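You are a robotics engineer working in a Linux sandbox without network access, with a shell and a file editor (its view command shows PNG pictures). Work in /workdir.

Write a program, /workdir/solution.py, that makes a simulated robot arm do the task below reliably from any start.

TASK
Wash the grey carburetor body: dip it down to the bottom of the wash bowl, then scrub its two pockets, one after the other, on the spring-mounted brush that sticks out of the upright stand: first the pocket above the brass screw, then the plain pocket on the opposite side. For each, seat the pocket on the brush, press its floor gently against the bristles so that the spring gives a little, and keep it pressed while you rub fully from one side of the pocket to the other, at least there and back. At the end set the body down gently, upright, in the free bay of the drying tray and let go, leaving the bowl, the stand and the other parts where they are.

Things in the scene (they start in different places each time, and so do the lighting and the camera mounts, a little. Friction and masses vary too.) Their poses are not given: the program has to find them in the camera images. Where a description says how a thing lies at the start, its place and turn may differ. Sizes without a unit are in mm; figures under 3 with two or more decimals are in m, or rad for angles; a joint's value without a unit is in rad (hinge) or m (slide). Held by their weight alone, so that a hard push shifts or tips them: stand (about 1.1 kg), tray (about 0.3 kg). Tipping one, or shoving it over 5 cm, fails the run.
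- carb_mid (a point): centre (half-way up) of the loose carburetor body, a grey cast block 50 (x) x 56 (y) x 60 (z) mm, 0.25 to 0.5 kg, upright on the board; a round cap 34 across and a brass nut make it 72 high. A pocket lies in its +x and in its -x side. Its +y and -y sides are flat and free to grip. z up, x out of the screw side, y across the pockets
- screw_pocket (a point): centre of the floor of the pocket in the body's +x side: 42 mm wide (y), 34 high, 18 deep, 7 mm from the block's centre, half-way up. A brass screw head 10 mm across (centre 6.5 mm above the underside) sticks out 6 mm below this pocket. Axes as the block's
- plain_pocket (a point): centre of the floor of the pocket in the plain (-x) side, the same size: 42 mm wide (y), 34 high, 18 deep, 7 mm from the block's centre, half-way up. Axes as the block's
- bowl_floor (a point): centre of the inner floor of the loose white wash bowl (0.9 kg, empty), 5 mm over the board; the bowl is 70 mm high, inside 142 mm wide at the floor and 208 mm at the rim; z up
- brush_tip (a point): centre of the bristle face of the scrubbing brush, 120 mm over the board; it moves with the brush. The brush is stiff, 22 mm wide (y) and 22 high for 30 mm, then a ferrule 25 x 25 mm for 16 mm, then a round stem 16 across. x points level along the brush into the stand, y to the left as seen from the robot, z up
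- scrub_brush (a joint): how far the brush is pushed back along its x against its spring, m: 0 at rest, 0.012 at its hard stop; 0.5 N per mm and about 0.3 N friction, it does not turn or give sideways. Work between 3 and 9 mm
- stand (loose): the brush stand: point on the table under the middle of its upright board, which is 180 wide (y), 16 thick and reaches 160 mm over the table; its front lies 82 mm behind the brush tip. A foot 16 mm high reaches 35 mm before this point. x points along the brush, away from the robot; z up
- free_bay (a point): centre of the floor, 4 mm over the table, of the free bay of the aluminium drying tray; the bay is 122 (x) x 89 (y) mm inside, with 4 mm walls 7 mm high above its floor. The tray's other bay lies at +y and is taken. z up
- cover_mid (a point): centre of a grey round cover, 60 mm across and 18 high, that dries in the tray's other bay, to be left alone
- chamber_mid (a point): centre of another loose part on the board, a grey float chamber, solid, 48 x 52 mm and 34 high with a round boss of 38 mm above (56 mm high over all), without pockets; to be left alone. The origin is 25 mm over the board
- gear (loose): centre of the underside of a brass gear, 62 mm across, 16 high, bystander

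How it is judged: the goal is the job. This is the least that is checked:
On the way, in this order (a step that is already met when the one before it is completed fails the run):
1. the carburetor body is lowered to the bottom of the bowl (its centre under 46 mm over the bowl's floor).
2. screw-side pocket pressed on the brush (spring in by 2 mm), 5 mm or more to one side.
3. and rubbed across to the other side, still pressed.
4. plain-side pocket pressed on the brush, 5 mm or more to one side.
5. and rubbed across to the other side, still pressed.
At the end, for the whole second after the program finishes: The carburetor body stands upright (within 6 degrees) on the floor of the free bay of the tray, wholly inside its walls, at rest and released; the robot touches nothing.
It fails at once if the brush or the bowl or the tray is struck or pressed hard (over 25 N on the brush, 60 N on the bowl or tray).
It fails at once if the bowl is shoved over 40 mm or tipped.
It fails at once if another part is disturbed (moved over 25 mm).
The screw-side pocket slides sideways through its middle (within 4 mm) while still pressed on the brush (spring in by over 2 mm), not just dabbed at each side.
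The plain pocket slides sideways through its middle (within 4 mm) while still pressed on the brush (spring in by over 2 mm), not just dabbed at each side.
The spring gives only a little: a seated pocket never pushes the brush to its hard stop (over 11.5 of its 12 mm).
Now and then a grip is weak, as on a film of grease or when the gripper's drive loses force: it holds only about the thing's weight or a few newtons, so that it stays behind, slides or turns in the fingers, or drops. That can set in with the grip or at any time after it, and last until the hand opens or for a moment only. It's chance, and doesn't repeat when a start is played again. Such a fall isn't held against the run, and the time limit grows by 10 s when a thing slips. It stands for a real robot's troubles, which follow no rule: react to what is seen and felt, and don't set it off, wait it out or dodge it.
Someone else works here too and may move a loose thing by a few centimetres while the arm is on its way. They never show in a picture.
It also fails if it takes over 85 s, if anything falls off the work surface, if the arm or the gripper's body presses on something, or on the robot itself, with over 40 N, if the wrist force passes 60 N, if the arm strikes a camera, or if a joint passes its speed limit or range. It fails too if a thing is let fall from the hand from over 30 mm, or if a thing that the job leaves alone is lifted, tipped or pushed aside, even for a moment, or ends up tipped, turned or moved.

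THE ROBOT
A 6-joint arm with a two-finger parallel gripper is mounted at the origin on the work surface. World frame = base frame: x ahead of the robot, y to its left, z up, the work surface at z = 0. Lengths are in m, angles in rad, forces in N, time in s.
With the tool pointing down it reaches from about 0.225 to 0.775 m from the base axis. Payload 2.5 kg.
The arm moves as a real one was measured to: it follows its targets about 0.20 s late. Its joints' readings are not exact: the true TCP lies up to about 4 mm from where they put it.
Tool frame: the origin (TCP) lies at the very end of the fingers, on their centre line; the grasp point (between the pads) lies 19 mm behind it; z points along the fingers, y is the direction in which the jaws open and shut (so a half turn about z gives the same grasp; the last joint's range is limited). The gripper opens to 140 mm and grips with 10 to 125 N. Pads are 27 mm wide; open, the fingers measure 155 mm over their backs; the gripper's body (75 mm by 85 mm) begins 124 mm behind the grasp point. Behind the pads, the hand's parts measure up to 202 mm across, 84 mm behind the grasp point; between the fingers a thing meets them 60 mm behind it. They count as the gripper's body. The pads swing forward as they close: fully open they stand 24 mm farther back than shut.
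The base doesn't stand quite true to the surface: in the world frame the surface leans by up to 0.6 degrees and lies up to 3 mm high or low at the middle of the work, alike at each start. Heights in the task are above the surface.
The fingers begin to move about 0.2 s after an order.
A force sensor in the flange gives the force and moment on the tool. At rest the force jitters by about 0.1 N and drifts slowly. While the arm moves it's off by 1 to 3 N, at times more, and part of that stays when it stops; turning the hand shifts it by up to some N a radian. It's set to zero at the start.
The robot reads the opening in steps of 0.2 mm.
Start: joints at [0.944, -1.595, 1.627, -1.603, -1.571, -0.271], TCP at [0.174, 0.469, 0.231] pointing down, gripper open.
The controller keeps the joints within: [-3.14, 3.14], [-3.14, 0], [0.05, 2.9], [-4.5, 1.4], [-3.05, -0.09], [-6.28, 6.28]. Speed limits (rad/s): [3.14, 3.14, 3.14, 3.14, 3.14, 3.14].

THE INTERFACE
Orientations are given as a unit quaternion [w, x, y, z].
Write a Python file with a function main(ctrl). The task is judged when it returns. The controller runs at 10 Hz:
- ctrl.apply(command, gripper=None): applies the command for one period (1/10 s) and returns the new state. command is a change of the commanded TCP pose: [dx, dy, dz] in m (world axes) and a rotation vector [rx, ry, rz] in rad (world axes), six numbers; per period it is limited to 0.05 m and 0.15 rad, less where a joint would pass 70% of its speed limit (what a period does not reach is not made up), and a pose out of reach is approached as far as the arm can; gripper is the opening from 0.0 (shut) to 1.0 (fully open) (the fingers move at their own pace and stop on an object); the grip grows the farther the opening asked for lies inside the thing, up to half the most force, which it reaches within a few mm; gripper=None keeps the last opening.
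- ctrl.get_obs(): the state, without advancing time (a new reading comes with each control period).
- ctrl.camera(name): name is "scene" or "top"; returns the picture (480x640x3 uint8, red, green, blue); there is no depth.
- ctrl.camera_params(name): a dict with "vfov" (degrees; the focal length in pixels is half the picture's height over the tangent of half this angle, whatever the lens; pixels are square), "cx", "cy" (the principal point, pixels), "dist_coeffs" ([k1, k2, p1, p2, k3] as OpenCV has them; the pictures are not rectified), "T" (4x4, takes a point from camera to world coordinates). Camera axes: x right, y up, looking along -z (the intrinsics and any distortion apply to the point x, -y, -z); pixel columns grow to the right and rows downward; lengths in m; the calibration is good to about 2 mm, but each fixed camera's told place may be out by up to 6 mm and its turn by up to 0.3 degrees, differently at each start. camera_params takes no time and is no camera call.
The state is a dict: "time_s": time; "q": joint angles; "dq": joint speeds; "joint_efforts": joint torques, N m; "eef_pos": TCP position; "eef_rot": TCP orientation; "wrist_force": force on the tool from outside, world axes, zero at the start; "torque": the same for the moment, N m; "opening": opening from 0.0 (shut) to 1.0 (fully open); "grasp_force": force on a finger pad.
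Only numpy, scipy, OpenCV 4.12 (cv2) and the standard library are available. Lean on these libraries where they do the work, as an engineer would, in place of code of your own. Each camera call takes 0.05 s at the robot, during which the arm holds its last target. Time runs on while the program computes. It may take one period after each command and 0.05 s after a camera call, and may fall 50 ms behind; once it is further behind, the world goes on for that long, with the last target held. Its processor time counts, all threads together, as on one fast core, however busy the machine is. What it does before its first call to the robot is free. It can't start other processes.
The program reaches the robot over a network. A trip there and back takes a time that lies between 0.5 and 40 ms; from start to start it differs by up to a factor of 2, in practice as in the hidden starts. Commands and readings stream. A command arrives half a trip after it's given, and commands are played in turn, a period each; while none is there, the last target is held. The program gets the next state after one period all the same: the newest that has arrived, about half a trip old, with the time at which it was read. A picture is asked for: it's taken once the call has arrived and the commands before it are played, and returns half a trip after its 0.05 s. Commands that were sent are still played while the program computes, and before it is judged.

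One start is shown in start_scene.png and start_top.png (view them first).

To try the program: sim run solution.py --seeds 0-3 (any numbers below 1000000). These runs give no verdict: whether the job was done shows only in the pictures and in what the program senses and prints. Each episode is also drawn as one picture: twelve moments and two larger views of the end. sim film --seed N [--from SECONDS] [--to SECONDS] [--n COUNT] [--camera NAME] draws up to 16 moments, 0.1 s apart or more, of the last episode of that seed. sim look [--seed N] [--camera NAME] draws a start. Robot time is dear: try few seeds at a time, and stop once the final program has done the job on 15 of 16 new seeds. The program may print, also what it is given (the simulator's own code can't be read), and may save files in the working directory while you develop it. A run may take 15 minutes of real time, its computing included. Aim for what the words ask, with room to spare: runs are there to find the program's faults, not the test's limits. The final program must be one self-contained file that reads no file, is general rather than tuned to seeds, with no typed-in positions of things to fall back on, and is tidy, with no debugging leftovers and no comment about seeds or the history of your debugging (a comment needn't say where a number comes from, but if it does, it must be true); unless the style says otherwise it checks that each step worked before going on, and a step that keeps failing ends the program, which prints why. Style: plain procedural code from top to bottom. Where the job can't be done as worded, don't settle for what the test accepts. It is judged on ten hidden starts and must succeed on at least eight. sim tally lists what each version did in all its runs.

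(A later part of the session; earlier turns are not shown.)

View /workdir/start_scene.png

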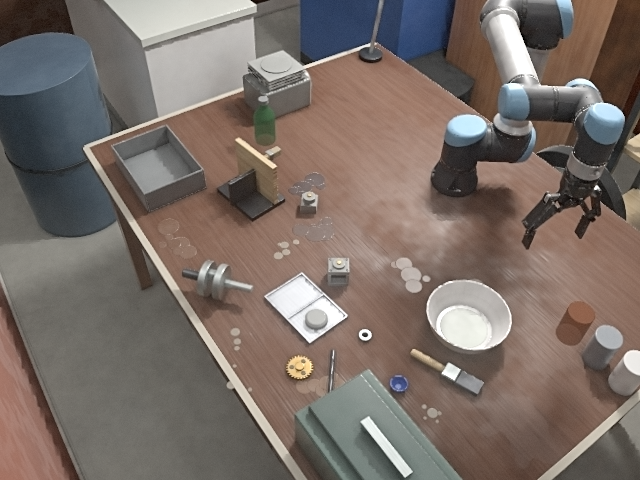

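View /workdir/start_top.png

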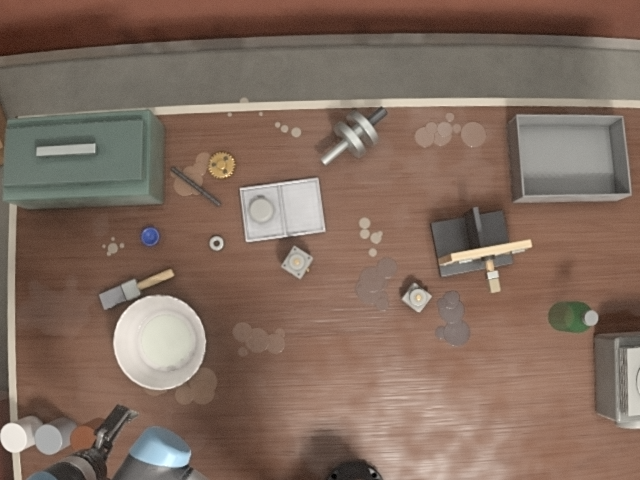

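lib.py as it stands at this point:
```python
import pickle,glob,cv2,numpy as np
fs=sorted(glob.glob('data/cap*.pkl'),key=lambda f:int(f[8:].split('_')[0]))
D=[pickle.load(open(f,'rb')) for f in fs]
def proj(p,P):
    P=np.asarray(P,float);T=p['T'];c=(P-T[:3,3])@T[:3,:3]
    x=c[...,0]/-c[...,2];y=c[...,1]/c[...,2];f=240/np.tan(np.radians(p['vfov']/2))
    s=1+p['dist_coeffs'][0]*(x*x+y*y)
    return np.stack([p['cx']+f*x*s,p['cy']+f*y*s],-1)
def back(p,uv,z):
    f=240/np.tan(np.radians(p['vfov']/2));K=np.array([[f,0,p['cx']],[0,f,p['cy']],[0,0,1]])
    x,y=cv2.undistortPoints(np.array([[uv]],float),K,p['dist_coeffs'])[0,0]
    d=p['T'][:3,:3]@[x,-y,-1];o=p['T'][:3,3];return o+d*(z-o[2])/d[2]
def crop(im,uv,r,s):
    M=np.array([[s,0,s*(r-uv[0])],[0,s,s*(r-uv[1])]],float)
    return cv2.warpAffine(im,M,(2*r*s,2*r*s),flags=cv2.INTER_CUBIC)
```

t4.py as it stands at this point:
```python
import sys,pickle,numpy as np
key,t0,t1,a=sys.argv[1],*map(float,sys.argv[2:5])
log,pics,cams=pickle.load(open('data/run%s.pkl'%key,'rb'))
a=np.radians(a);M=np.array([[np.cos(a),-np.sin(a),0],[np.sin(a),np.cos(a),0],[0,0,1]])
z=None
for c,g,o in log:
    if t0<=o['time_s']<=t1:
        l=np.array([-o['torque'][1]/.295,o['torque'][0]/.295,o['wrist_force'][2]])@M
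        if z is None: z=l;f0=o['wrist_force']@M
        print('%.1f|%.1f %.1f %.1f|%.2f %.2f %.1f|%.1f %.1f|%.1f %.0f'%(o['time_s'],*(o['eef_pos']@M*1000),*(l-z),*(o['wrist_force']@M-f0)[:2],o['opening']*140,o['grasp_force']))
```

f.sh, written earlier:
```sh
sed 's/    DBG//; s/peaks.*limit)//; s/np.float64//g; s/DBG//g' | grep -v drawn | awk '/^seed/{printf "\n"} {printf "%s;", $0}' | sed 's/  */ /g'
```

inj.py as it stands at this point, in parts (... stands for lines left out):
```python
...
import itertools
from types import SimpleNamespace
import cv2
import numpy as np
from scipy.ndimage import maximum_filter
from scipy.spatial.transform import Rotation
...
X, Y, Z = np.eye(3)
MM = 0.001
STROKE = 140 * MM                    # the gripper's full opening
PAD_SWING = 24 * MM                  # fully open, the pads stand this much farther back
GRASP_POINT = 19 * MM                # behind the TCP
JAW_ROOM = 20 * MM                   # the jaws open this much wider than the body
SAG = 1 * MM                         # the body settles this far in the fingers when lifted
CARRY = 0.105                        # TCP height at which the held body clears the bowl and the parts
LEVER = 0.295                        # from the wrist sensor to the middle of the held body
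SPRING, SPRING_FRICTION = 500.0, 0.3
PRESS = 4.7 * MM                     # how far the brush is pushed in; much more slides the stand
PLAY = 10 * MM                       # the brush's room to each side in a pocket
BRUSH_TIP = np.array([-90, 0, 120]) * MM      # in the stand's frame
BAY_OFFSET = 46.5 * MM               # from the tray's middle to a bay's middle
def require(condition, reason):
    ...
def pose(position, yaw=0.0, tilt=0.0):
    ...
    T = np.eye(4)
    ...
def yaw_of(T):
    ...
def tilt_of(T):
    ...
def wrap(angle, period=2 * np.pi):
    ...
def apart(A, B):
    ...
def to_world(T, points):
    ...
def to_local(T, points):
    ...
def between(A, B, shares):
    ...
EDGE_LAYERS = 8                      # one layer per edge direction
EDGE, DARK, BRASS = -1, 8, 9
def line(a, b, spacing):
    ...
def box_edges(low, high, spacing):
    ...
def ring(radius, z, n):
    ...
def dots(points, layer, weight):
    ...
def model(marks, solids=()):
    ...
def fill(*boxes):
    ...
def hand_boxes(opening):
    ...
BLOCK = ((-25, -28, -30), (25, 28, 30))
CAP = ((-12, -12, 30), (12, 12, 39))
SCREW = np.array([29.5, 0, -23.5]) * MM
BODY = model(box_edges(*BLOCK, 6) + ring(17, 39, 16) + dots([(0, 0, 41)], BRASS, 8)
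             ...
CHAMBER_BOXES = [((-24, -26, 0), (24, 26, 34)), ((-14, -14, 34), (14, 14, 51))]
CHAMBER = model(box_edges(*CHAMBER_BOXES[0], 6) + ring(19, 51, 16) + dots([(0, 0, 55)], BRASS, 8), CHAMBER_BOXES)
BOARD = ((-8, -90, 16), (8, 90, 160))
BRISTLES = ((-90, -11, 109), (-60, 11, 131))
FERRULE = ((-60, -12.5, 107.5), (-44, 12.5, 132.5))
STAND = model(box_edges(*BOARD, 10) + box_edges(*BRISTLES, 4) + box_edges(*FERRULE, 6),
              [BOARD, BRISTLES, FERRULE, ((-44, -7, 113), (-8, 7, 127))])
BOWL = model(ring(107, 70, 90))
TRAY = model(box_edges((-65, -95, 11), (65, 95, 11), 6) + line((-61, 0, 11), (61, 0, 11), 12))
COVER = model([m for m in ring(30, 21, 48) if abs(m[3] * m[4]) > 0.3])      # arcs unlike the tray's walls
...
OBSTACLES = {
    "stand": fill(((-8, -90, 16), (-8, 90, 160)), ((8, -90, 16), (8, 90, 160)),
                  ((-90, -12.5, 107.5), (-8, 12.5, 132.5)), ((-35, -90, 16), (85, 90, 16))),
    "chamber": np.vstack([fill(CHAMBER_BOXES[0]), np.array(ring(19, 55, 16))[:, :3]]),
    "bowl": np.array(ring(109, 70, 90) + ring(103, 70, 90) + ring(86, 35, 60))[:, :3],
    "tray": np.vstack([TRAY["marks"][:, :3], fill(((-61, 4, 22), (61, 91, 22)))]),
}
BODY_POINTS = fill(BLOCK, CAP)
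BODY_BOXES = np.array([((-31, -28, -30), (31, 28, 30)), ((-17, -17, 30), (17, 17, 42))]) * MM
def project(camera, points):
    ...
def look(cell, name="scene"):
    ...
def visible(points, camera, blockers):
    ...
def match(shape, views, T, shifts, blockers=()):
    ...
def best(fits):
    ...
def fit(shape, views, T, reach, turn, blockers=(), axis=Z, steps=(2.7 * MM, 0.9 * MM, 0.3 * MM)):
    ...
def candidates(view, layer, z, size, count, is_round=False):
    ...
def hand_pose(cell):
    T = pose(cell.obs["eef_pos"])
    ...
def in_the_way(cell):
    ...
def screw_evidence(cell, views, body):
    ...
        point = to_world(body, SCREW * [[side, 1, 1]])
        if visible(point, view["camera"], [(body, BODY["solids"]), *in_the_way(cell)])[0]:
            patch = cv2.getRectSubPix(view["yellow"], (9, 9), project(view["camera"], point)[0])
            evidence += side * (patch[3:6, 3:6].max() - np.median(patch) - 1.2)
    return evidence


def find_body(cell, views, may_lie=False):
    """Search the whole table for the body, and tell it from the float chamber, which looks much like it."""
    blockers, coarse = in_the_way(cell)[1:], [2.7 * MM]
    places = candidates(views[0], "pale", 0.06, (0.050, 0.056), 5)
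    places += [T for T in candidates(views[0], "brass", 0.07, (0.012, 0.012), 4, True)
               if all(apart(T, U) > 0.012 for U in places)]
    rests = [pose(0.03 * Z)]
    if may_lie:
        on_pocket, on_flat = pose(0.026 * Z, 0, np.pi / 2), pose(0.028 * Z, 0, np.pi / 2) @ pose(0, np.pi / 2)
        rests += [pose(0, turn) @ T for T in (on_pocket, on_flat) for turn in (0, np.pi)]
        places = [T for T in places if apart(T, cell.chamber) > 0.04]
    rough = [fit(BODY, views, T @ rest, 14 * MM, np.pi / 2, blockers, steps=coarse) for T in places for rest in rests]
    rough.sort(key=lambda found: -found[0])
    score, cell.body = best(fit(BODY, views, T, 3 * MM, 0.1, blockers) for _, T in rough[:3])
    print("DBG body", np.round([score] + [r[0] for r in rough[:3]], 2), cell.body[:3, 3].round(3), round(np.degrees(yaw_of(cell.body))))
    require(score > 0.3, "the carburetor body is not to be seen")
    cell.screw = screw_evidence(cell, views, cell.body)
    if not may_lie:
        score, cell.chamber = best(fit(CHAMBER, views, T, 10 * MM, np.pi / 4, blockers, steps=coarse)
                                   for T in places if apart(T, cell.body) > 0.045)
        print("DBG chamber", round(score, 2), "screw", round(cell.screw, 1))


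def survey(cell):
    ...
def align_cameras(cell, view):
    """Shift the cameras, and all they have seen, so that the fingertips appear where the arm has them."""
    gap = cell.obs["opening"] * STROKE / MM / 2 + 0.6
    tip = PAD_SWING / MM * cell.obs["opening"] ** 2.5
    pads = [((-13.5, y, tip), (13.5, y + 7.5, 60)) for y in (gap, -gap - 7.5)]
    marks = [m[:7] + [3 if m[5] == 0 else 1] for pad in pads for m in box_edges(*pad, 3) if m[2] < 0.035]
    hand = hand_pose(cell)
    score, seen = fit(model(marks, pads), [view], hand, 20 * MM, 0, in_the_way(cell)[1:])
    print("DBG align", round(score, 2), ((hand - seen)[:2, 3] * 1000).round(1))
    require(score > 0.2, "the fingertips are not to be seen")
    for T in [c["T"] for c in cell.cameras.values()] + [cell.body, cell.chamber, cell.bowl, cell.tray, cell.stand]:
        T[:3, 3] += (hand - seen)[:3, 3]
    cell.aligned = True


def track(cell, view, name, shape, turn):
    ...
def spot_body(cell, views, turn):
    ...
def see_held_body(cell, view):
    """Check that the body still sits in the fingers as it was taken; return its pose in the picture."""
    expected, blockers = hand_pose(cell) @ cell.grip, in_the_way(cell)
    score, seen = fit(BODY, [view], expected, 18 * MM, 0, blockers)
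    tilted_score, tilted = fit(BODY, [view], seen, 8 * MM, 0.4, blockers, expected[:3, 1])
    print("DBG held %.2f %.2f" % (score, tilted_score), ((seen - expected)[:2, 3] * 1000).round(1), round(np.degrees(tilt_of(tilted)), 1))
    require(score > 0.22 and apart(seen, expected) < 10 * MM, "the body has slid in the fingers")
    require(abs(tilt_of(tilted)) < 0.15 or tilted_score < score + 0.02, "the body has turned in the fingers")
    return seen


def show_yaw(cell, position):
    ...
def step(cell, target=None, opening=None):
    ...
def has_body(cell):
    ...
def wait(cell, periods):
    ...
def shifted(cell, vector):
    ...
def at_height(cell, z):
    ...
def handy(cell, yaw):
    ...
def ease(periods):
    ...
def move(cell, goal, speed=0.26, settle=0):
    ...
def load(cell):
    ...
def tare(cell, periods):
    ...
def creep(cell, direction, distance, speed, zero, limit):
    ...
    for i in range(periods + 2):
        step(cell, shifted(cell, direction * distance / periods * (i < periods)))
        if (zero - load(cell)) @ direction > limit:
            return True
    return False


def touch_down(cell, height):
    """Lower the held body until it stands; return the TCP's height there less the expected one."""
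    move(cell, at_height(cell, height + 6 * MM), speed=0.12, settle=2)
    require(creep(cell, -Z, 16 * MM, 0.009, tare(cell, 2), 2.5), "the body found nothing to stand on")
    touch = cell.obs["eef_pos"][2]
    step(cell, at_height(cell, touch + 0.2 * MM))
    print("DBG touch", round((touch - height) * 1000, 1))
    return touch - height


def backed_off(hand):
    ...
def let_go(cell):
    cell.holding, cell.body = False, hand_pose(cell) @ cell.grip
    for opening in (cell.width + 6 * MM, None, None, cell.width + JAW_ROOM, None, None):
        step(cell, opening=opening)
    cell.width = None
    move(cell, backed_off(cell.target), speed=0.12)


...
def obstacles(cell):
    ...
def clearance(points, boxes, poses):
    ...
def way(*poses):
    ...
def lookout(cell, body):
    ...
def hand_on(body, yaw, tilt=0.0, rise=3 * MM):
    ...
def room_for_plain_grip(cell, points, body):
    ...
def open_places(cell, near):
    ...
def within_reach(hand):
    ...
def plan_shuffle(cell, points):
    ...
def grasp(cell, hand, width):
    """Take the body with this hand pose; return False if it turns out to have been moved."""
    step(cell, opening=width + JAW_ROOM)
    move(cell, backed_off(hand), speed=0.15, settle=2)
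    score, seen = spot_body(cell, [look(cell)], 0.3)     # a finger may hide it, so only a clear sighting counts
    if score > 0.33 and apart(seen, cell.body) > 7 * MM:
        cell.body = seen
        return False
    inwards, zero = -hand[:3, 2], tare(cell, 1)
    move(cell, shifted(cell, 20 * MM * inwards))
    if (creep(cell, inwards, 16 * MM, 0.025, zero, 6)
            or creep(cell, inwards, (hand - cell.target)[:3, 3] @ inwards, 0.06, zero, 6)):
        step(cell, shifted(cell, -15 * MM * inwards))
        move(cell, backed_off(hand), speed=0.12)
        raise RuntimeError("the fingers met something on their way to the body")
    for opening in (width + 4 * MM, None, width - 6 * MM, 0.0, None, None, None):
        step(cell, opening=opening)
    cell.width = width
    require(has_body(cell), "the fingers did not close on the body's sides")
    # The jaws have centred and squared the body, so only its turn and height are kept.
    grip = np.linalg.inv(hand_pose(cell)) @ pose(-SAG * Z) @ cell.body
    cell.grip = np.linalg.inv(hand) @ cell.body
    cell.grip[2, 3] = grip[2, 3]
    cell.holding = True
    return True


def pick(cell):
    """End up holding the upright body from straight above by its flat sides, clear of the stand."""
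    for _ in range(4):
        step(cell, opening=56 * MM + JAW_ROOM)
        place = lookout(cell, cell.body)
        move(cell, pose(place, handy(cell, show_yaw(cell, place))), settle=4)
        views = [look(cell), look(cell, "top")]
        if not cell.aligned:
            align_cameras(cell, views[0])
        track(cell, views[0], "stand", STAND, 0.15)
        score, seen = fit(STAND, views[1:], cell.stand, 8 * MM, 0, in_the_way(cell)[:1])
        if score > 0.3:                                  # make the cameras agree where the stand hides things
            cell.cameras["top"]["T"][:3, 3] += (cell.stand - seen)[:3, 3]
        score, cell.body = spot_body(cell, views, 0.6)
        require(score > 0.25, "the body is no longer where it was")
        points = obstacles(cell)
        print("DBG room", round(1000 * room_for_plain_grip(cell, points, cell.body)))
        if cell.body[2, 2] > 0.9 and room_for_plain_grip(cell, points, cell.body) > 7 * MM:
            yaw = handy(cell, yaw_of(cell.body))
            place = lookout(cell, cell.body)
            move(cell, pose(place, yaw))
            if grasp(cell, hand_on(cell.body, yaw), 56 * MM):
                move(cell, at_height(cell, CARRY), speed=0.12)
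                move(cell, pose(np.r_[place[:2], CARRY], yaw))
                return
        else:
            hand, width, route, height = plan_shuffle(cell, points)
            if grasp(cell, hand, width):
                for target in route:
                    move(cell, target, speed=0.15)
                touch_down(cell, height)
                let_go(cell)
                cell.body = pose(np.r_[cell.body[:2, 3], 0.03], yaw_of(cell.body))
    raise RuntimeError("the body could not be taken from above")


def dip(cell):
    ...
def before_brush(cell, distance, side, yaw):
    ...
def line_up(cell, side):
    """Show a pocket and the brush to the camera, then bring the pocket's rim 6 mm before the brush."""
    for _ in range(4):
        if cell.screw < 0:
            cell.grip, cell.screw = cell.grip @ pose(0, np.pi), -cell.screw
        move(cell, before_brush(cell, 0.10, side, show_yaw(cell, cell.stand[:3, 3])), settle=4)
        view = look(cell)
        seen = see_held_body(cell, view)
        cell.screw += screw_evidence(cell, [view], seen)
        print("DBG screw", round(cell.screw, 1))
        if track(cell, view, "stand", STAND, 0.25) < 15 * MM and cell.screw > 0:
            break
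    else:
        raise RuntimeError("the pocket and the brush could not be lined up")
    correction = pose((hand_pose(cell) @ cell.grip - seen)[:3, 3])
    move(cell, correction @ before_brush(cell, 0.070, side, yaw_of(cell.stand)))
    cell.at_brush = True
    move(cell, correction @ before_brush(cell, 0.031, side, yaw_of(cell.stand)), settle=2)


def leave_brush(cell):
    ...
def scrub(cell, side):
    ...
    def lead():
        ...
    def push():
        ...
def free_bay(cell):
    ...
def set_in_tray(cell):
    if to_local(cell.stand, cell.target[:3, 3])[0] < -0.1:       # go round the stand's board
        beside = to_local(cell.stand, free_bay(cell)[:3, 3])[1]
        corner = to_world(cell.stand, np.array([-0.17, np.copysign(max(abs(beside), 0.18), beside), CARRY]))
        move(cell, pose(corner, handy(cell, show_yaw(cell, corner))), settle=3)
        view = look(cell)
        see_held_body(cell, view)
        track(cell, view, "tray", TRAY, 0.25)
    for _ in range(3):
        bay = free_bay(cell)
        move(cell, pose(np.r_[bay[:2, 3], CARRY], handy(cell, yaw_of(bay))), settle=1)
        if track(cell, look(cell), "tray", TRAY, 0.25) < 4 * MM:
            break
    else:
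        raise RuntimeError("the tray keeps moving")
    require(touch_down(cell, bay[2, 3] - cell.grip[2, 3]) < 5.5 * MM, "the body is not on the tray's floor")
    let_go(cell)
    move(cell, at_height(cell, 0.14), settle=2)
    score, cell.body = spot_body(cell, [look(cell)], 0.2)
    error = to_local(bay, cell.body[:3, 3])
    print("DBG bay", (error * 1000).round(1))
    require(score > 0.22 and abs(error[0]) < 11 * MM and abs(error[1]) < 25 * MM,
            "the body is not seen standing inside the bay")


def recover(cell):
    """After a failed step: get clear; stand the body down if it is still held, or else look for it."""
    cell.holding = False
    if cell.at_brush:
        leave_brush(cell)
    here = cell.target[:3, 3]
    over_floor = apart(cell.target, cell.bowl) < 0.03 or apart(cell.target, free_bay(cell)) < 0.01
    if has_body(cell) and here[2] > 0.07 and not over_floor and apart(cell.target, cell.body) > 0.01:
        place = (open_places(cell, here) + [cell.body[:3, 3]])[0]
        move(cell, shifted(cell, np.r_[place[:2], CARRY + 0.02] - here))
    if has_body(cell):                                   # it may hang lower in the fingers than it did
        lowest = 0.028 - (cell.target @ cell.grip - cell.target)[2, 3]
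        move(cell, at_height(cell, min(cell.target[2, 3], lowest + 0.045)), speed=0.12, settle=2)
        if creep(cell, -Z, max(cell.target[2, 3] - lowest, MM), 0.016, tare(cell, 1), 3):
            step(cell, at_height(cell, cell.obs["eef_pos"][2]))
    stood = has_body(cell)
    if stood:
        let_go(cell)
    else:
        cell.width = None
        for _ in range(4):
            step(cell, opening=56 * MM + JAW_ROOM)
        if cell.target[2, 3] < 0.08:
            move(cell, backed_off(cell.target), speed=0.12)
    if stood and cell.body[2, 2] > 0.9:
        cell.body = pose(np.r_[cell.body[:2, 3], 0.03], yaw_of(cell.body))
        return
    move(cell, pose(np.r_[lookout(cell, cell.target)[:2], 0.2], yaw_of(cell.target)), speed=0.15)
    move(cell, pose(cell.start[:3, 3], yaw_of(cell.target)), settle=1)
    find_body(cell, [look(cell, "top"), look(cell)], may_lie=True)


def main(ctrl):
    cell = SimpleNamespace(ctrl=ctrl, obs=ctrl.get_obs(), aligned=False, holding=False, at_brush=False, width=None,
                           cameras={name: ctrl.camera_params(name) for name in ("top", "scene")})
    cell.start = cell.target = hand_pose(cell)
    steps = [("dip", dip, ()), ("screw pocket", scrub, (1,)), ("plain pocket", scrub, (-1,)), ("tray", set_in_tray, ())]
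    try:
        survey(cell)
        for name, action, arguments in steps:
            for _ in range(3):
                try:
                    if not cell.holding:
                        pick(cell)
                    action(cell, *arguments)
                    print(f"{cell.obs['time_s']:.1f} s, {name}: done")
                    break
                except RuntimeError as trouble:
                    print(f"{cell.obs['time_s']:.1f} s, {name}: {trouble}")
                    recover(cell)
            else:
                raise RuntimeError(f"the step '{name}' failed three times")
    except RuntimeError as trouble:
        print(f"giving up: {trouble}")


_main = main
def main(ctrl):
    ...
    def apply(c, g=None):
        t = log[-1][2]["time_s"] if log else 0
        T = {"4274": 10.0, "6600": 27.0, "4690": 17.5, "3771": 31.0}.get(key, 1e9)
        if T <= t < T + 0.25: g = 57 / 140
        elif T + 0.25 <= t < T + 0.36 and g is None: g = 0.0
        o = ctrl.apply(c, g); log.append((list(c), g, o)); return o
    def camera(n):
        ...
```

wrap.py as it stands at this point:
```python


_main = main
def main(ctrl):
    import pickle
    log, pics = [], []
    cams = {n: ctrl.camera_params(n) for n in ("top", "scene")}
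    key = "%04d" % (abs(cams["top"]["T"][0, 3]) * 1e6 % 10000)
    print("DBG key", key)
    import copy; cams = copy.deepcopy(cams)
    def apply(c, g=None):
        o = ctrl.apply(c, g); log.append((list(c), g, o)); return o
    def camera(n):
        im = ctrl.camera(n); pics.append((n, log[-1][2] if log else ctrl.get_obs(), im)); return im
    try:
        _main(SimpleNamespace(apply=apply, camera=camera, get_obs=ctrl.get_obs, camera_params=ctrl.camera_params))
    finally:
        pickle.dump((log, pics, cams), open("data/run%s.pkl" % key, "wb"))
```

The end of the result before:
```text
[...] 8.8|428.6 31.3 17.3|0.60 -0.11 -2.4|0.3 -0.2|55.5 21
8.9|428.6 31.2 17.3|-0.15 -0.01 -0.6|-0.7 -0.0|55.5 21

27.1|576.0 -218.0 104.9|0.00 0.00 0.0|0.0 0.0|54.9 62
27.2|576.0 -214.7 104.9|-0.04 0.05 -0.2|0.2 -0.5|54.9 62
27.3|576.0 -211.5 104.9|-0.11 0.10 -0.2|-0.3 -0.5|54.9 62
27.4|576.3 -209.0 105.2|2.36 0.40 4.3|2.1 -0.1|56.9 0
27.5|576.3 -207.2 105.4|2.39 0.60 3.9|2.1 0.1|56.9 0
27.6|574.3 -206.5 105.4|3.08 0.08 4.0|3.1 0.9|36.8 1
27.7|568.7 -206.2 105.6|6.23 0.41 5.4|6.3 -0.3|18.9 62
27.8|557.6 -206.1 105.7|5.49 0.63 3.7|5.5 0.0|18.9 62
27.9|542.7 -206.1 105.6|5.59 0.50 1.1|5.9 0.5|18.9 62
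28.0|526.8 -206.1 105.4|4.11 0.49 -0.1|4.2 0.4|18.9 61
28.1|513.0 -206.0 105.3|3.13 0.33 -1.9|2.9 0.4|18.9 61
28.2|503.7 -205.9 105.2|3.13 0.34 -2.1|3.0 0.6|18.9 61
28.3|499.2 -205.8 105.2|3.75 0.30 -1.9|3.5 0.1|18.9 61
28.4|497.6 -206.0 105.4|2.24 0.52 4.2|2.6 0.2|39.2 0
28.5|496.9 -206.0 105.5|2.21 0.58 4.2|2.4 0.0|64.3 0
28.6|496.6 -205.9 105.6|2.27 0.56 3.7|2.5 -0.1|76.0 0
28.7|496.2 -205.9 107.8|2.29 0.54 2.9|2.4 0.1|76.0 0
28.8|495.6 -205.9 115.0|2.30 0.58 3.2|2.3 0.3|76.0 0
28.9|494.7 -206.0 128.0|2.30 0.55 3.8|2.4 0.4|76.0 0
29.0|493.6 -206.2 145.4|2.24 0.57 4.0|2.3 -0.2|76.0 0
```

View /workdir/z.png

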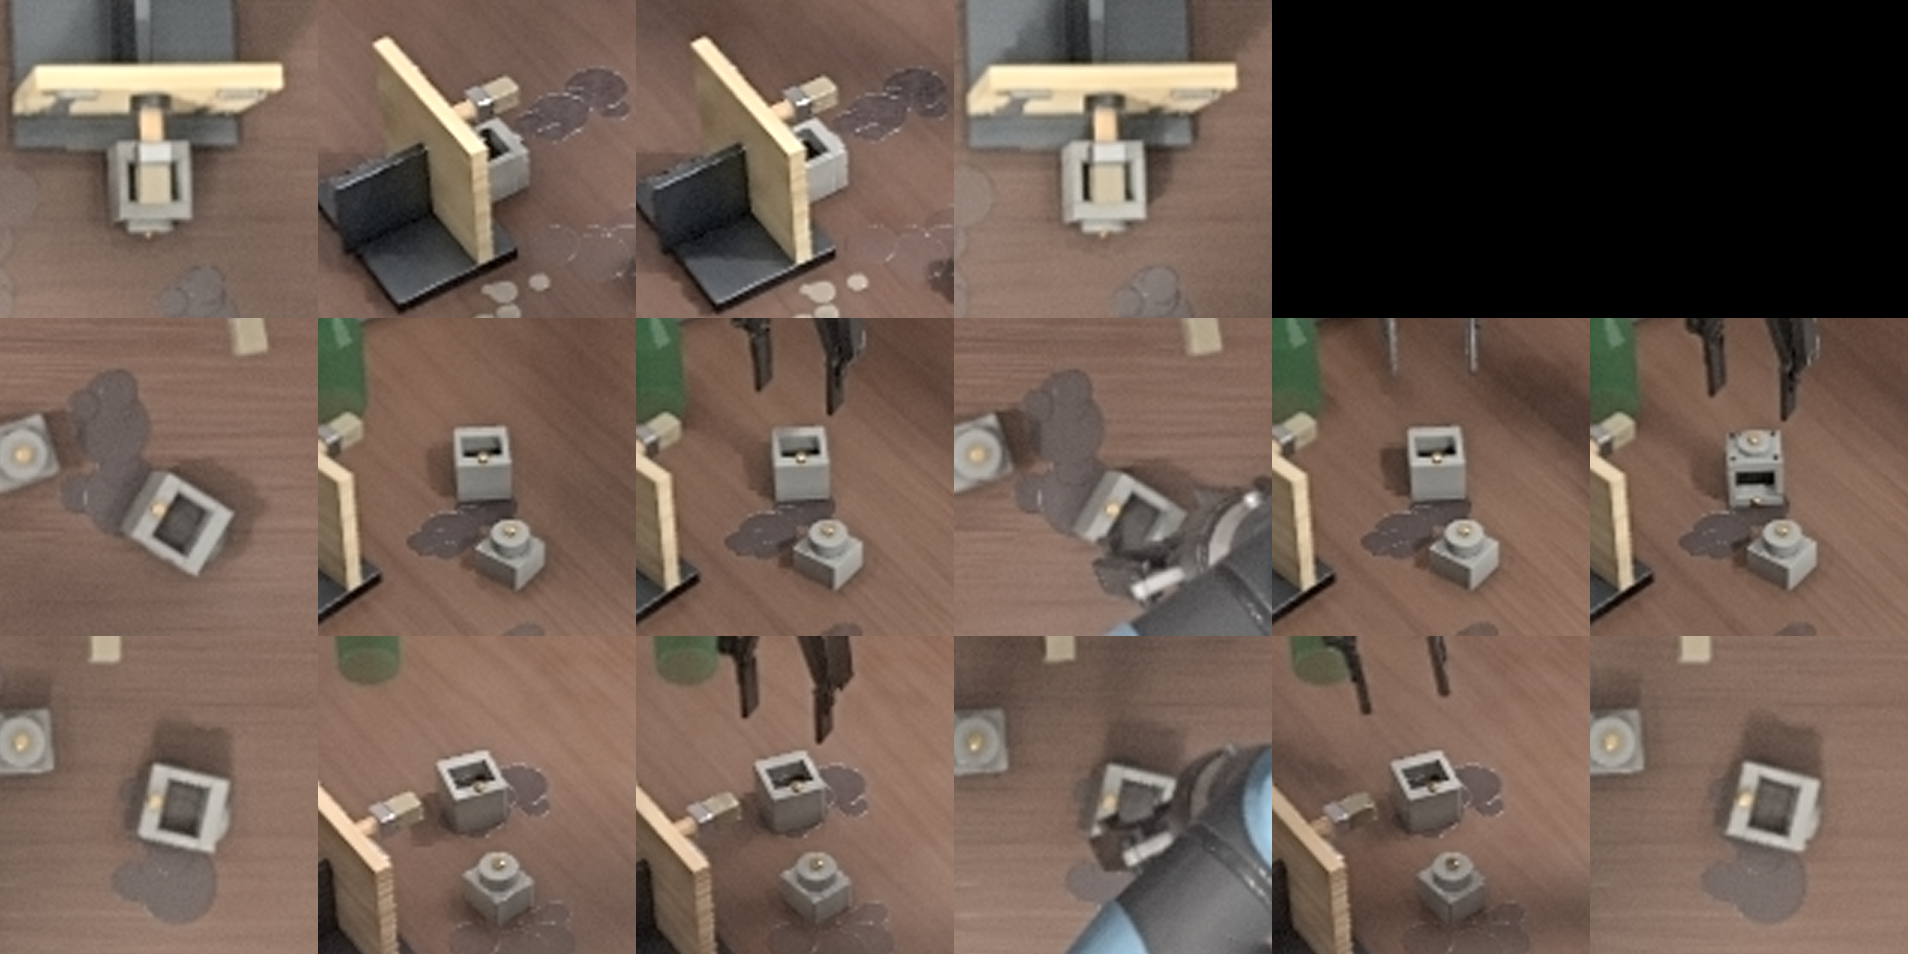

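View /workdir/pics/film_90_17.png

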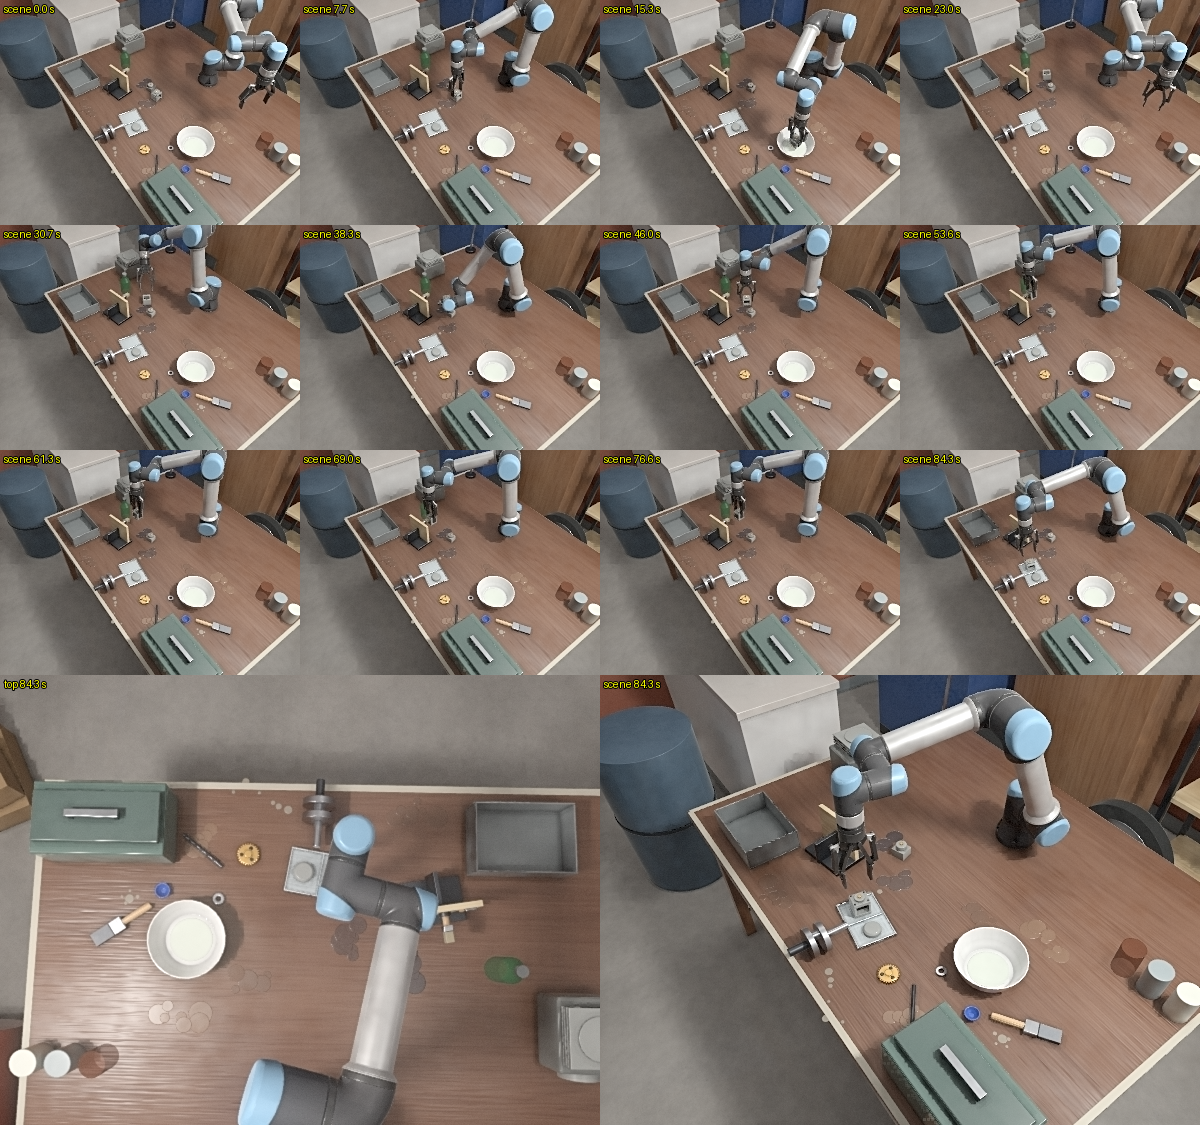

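```bash
cd /workdir; python3 - <<'E'
exec(open('ed.py').read())
rep('''    for opening in (width + 4 * MM, None, width - 6 * MM, 0.0, None, None, None):
''','''    # Closing no farther than needed keeps the jaws from seizing the brush should the body fall out.
    for opening in (width + 4 * MM, None, width - 6 * MM, width - 10 * MM, None, None, None):
''')
rep('''def find_body(cell, views, may_lie=False):
    """Search the whole table for the body, and tell it from the float chamber, which looks much like it."""''','''def find_body(cell, views, lost_at=None):
    """Find the body and tell it from the float chamber. One that was lost is near by, perhaps on its side."""''')
rep('''    if may_lie:
''','''    if lost_at is not None:
''')
rep('''if apart(T, cell.chamber) > 0.04]
''','''if apart(T, cell.chamber) > 0.04 and apart(T, lost_at) < 0.2] + [pose(lost_at[:3, 3] * [1, 1, 0])]
''')
rep('if not may_lie:','if lost_at is None:')
rep('require(score > 0.3, "the carburetor','require(score > 0.31, "the carburetor')
rep('''        if not cell.aligned:
            align_cameras(cell, views[0])
''','''        align_cameras(cell, views[0])
''')
rep('    cell.aligned = True\n','');rep('aligned=False, ','')
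rep('abs(tilt_of(tilted)) < 0.15 or tilted_score < score + 0.02','abs(tilt_of(tilted)) < 0.2 or tilted_score < score + 0.03')
rep('-Z, 16 * MM, 0.009','-Z, 20 * MM, 0.009')
rep('touch_down(cell, height)\n                let','touch_down(cell, height + 2 * MM)\n                let')
rep('''    cell.holding, cell.body = False, hand_pose(cell) @ cell.grip
''','''    cell.holding, cell.body = False, hand_pose(cell) @ cell.grip
    if cell.body[2, 2] > 0.9:
        cell.body = pose(np.r_[cell.body[:2, 3], 0.03], yaw_of(cell.body))
''')
rep('''                cell.body = pose(np.r_[cell.body[:2, 3], 0.03], yaw_of(cell.body))
    raise''','''    raise''')
between('    stood = has_body(cell)','\n\ndef main','''    if has_body(cell):
        let_go(cell)
        if not 0.2 < cell.body[2, 2] < 0.9:              # it rests as it was held
            return
    cell.width = None
    for _ in range(4):
        step(cell, opening=56 * MM + JAW_ROOM)
    if cell.target[2, 3] < 0.08:
        move(cell, backed_off(cell.target), speed=0.12)
    move(cell, pose(np.r_[lookout(cell, cell.target)[:2], 0.2], yaw_of(cell.target)), speed=0.15)
    move(cell, pose(cell.start[:3, 3], yaw_of(cell.target)), settle=1)
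    views = [look(cell, "top"), look(cell)]
    track(cell, views[1], "stand", STAND, 0.25)
    find_body(cell, views, lost_at)
''')
rep('''    cell.holding = False
    if cell.at_brush:''','''    lost_at = cell.body if cell.width is None else hand_pose(cell)
    cell.holding = False
    if cell.at_brush:''')
rep('''            for _ in range(3):
                try:''','''            for _ in range(4):
                try:''');rep('failed three times','keeps failing')
save()
w=open('wrap.py').read().replace('''        o = ctrl.apply(c, g)''','''        t = log[-1][2]["time_s"] if log else 0
        T = {"4274": 11.0, "6600": 27.0, "3771": 40.0, "3525": 13.5}.get(key, 1e9)
        if T <= t < T + 0.25 and not done and log[-1][2]["grasp_force"] > 5: g = 57 / 140; done.append(t)
        elif len(done) == 1 and t > done[0] + .25: g = 46 / 140 if g is None else g; done.append(t)
        o = ctrl.apply(c, g)''').replace('log, pics = [], []','log, pics, done = [], [], []')
open('inj.py','w').write(s+w)
E
sim run inj.py --seeds 0,1,6,7,16 | tee out.txt | sh f.sh | sed 's/ rub [^;]*;//g; s/ track [^;]*;//g'; grep drawn out.txt
```

```text

seed 0: stopped at 12.02 s: the force at the wrist passed 60 N (12.02 s, 0.69 s of it while the program computed); : {'wrist_N': 63.69, 'joint_speed': 0.61}; printed:; key 4274; survey [0.61 0.6 0.49 0.24 0.09] [-15. -2.1]; body [0.48 0.46 0.28 0.25] [0.423 0.031 0.03 ] -95; chamber 0.44 screw 4.6; align 0.33 [4.8 0.3]; spot [((0.4), [-0.0, -1.0]), ((0.0), [-57.0, -12.0]), ((0.4), [-0.0, -1.0])]; room 21; spot [((0.43), [0.0, 1.0]), ((0.43), [0.0, 1.0])]; held 0.38 0.38 [ 1.2 -0.3] -1.3; 11.4 s, dip: the grip has gone weak;
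seed 1: ran (58.18 s, 2.77 s of it while the program computed); : {'wrist_N': 12.48, 'joint_speed': 0.43}; printed:; key 6600; survey [0.61 0.55 0.46 0.27 0.1 ] [ 9.6 -3.9]; body [0.39 0.38 0.25 0.25] [ 0.517 -0.129 0.03 ] 130; chamber 0.38 screw -1.7; align 0.32 [ 0.3 -9.6]; spot [((0.39), [1.0, 1.0]), ((0.13), [-18.0, 5.0]), ((0.39), [1.0, 1.0])]; room 30; spot [((0.41), [-1.0, 1.0]), ((0.4), [-1.0, 1.0])]; held 0.41 0.41 [ 0.3 -4.2] -0.1; touch -0.3; 16.9 s, dip: done; held 0.34 0.36 [0. 0.9] 4.1; screw 3.1; wall 8.5; floor -0.1; 27.4 s, screw pocket: the grip has gone weak; body [0.47 0.43 0.42 0.36] [ 0.593 -0.193 0.026] -6; align 0.33 [-0.6 -0.6]; spot [((0.48), [0.0, 1.0]), ((0.43), [-1.0, 0.0]), ((0.48), [-0.0, 1.0])]; room 0; 36.0 s, screw pocket: there is no room to take hold of the body; body [0.46 0.46 0.43 0.37] [ 0.592 -0.193 0.026] -2; align 0.33 [-0.3 -0.3]; spot [((0.48), [0.0, 0.0]), ((0.42), [-1.0, -0.0]), ((0.48), [0.0, -0.0])]; room 0; 43.9 s, screw pocket: there is no room to take hold of the body; body [0.47 0.46 0.43 0.37] [ 0.591 -0.194 0.026] -6; align 0.34 [-0.6 -0.9]; spot [((0.48), [1.0, 1.0]), ((0.43), [-1.0, 0.0]), ((0.48), [1.0, 0.0])]; room 0; 52.1 s, screw pocket: there is no room to take hold of the body; body [0.46 0.46 0.44 0.37] [ 0.591 -0.195 0.026] -4; giving up: the step 'screw pocket' keeps failing;
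seed 6: ran (46.9 s, 1.31 s of it while the program computed); : {'wrist_N': 12.27, 'joint_speed': 0.45}; printed:; key 3771; survey [0.62 0.53 0.43 0.23 0.08] [7.5 2.7]; body [0.4 0.39 0.23 0.22] [0.548 0.092 0.03 ] -39; chamber 0.36 screw -4.9; align 0.35 [-0.9 2.4]; spot [((0.3), [0.0, 0.0]), ((0.07), [-46.0, -11.0]), ((0.31), [0.0, -0.0])]; room 30; spot [((0.21), [-29.0, -36.0]), ((0.26), [-24.0, -36.0])]; held 0.39 0.39 [-0.9 -1.2] 1.3; touch -2.4; 14.3 s, dip: done; held 0.29 0.30 [ 0. -0.6] 3.2; screw 5.8; wall 9.4; floor -1.5; 29.7 s, screw pocket: done; held 0.30 0.30 [-0.6 -1.2] -0.0; screw 6.3; wall 7.9; floor -1.6; 40.3 s, plain pocket: the grip has gone weak; body [0.22 0.23 0.22 0.2 ] [ 0.614 -0.172 0.03 ] -9; giving up: the carburetor body is not to be seen;
seed 7: ran (45.93 s, 1.43 s of it while the program computed); : {'wrist_N': 16.06, 'joint_speed': 0.43}; printed:; key 3525; survey [0.63 0.58 0.51 0.26 0.14] [-7.2 5.4]; body [0.49 0.48 0.32 0.25] [ 0.431 -0.057 0.03 ] 42; chamber 0.46 screw 6.7; align 0.38 [6.3 0.9]; spot [((0.44), [-1.0, -2.0]), ((0.03), [-53.0, -6.0]), ((0.44), [-1.0, -2.0])]; room 30; spot [((0.44), [0.0, 0.0]), ((0.44), [0.0, 0.0])]; held 0.38 0.38 [ 1.8 -1.2] -1.6; touch 0.8; 13.9 s, dip: the grip has gone weak; align 0.52 [-2.1 0.9]; spot [((0.35), [-1.0, -3.0]), ((0.09), [39.0, 8.0]), ((0.27), [-1.0, -3.0])]; room 30; spot [((0.36), [0.0, 0.0]), ((0.36), [0.0, 0.0])]; held 0.39 0.39 [-1.2 -2.4] -1.2; touch -5.9; 24.8 s, dip: the body did not reach the bowl's floor; align 0.52 [0. 0.]; spot [((0.35), [-1.0, -2.0]), ((0.07), [44.0, 24.0]), ((0.28), [-1.0, -2.0])]; room 30; spot [((0.35), [0.0, 0.0]), ((0.35), [0.0, 0.0])]; held 0.38 0.38 [-1.2 -2.4] -1.6; touch -6.0; 35.8 s, dip: the body did not reach the bowl's floor; align 0.52 [0.6 0.3]; spot [((0.35), [-1.0, -2.0]), ((0.07), [43.0, 24.0]), ((0.28), [-1.0, -2.0])]; room 30; spot [((0.35), [0.0, 0.0]), ((0.35), [0.0, 0.0])]; 42.5 s, dip: the grip has gone weak; giving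 up: the step 'dip' keeps failing;
seed 16: ran (37.48 s, 5.24 s of it while the program computed); : {'wrist_N': 0.76, 'joint_speed': 0.43}; upsets: ['carb was moved 20 mm at 3.2 s']; printed:; key 7493; survey [0.64 0.59 0.48 0.31 0.12] [ 7.5 16.5]; body [0.41 0.39 0.31 0.26] [ 0.475 -0.207 0.03 ] 8; chamber 0.44 screw -7.4; align 0.56 [ 0.3 -7.2]; spot [((0.17), [2.0, 25.0]), ((0.44), [19.0, -1.0]), ((0.43), [19.0, -1.0])]; room 0; 4.4 s, dip: there is no room to take hold of the body; body [0.43 0.43 0.41 0.4 ] [ 0.495 -0.214 0.028] -37; align 0.56 [-0.9 -0.6]; spot [((0.14), [11.0, 46.0]), ((0.45), [-0.0, 0.0]), ((0.42), [0.0, 0.0])]; room 0; 14.0 s, dip: there is no room to take hold of the body; body [0.43 0.42 0.41 0.41] [ 0.494 -0.216 0.03 ] 8; align 0.56 [0.3 0. ]; spot [((0.25), [1.0, 2.0]), ((0.44), [0.0, 0.0]), ((0.43), [0.0, 0.0])]; room 0; 22.1 s, dip: there is no room to take hold of the body; body [0.43 0.43 0.42 0.41] [ 0.494 -0.214 0.028] -36; align 0.56 [-0.3 0.3]; spot [((0.06), [10.0, 37.0]), ((0.45), [-0.0, -0.0]), ((0.42), [-0.0, -0.0])]; room 0; 31.2 s, dip: there is no room to take hold of the body; body [0.43 0.42 0.42 0.41] [ 0.494 -0.215 0.028] -37; giving up: the step 'dip' keeps failing;5 run;seed 0 drawn, picture: /workdir/pics/film_95_0.png
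seed 1 drawn, picture: /workdir/pics/film_95_1.png
seed 6 drawn, picture: /workdir/pics/film_95_6.png
seed 7 drawn, picture: /workdir/pics/film_95_7.png
seed 16 drawn, picture: /workdir/pics/film_95_16.png
```

```bash
cd /workdir; python3 - <<'E'
from lib import *
rows=[]
for key,c,t in (('6600',(.58,-.2,.03),28),('3771',(.54,-.18,.03),41),('7493',(.5,-.21,.03),5),('3525',(.47,.39,.03),14)):
    log,pics,cams=pickle.load(open('data/run%s.pkl'%key,'rb'))
    r=[crop(im,proj(cams[n],c),50,4) for n,o,im in pics if o['time_s']>t][:4]
    while len(r)<4:r.append(r[0]*0)
    rows.append(np.hstack(r))
cv2.imwrite('z.png',np.vstack(rows)[:,:,::-1])
E
python3 t4.py 4274 10.9 12.1 0; sim film --seed 0 --from 11 --to 12 --n 8
```

View /workdir/z.png

```text
11.0|426.9 419.5 104.7|0.00 0.00 0.0|0.0 0.0|54.7 63
11.1|426.6 428.2 104.6|-0.02 -0.17 -0.5|-0.3 -0.7|54.7 63
11.2|426.5 432.3 104.6|0.05 -0.44 -0.3|-0.4 -0.7|54.7 63
11.3|426.5 433.9 104.5|0.06 -0.61 -0.1|-0.4 -1.3|54.7 63
11.4|426.7 434.9 105.0|-0.02 -0.78 3.9|-0.4 -1.4|56.9 0
11.5|426.7 435.2 104.9|-0.03 -0.77 4.3|-0.3 -1.3|56.9 0
11.6|426.8 435.4 102.8|-0.07 -0.72 5.7|-0.5 -1.4|56.9 0
11.7|426.9 435.5 96.4|-0.02 -0.75 5.1|0.1 -1.9|46.2 0
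11.8|426.9 435.5 85.9|-0.04 -0.77 4.7|-0.4 -1.7|46.0 0
11.9|426.8 435.4 74.2|-0.04 -0.73 3.9|0.3 -1.1|46.0 0
picture: /workdir/pics/part_1_0.png
```

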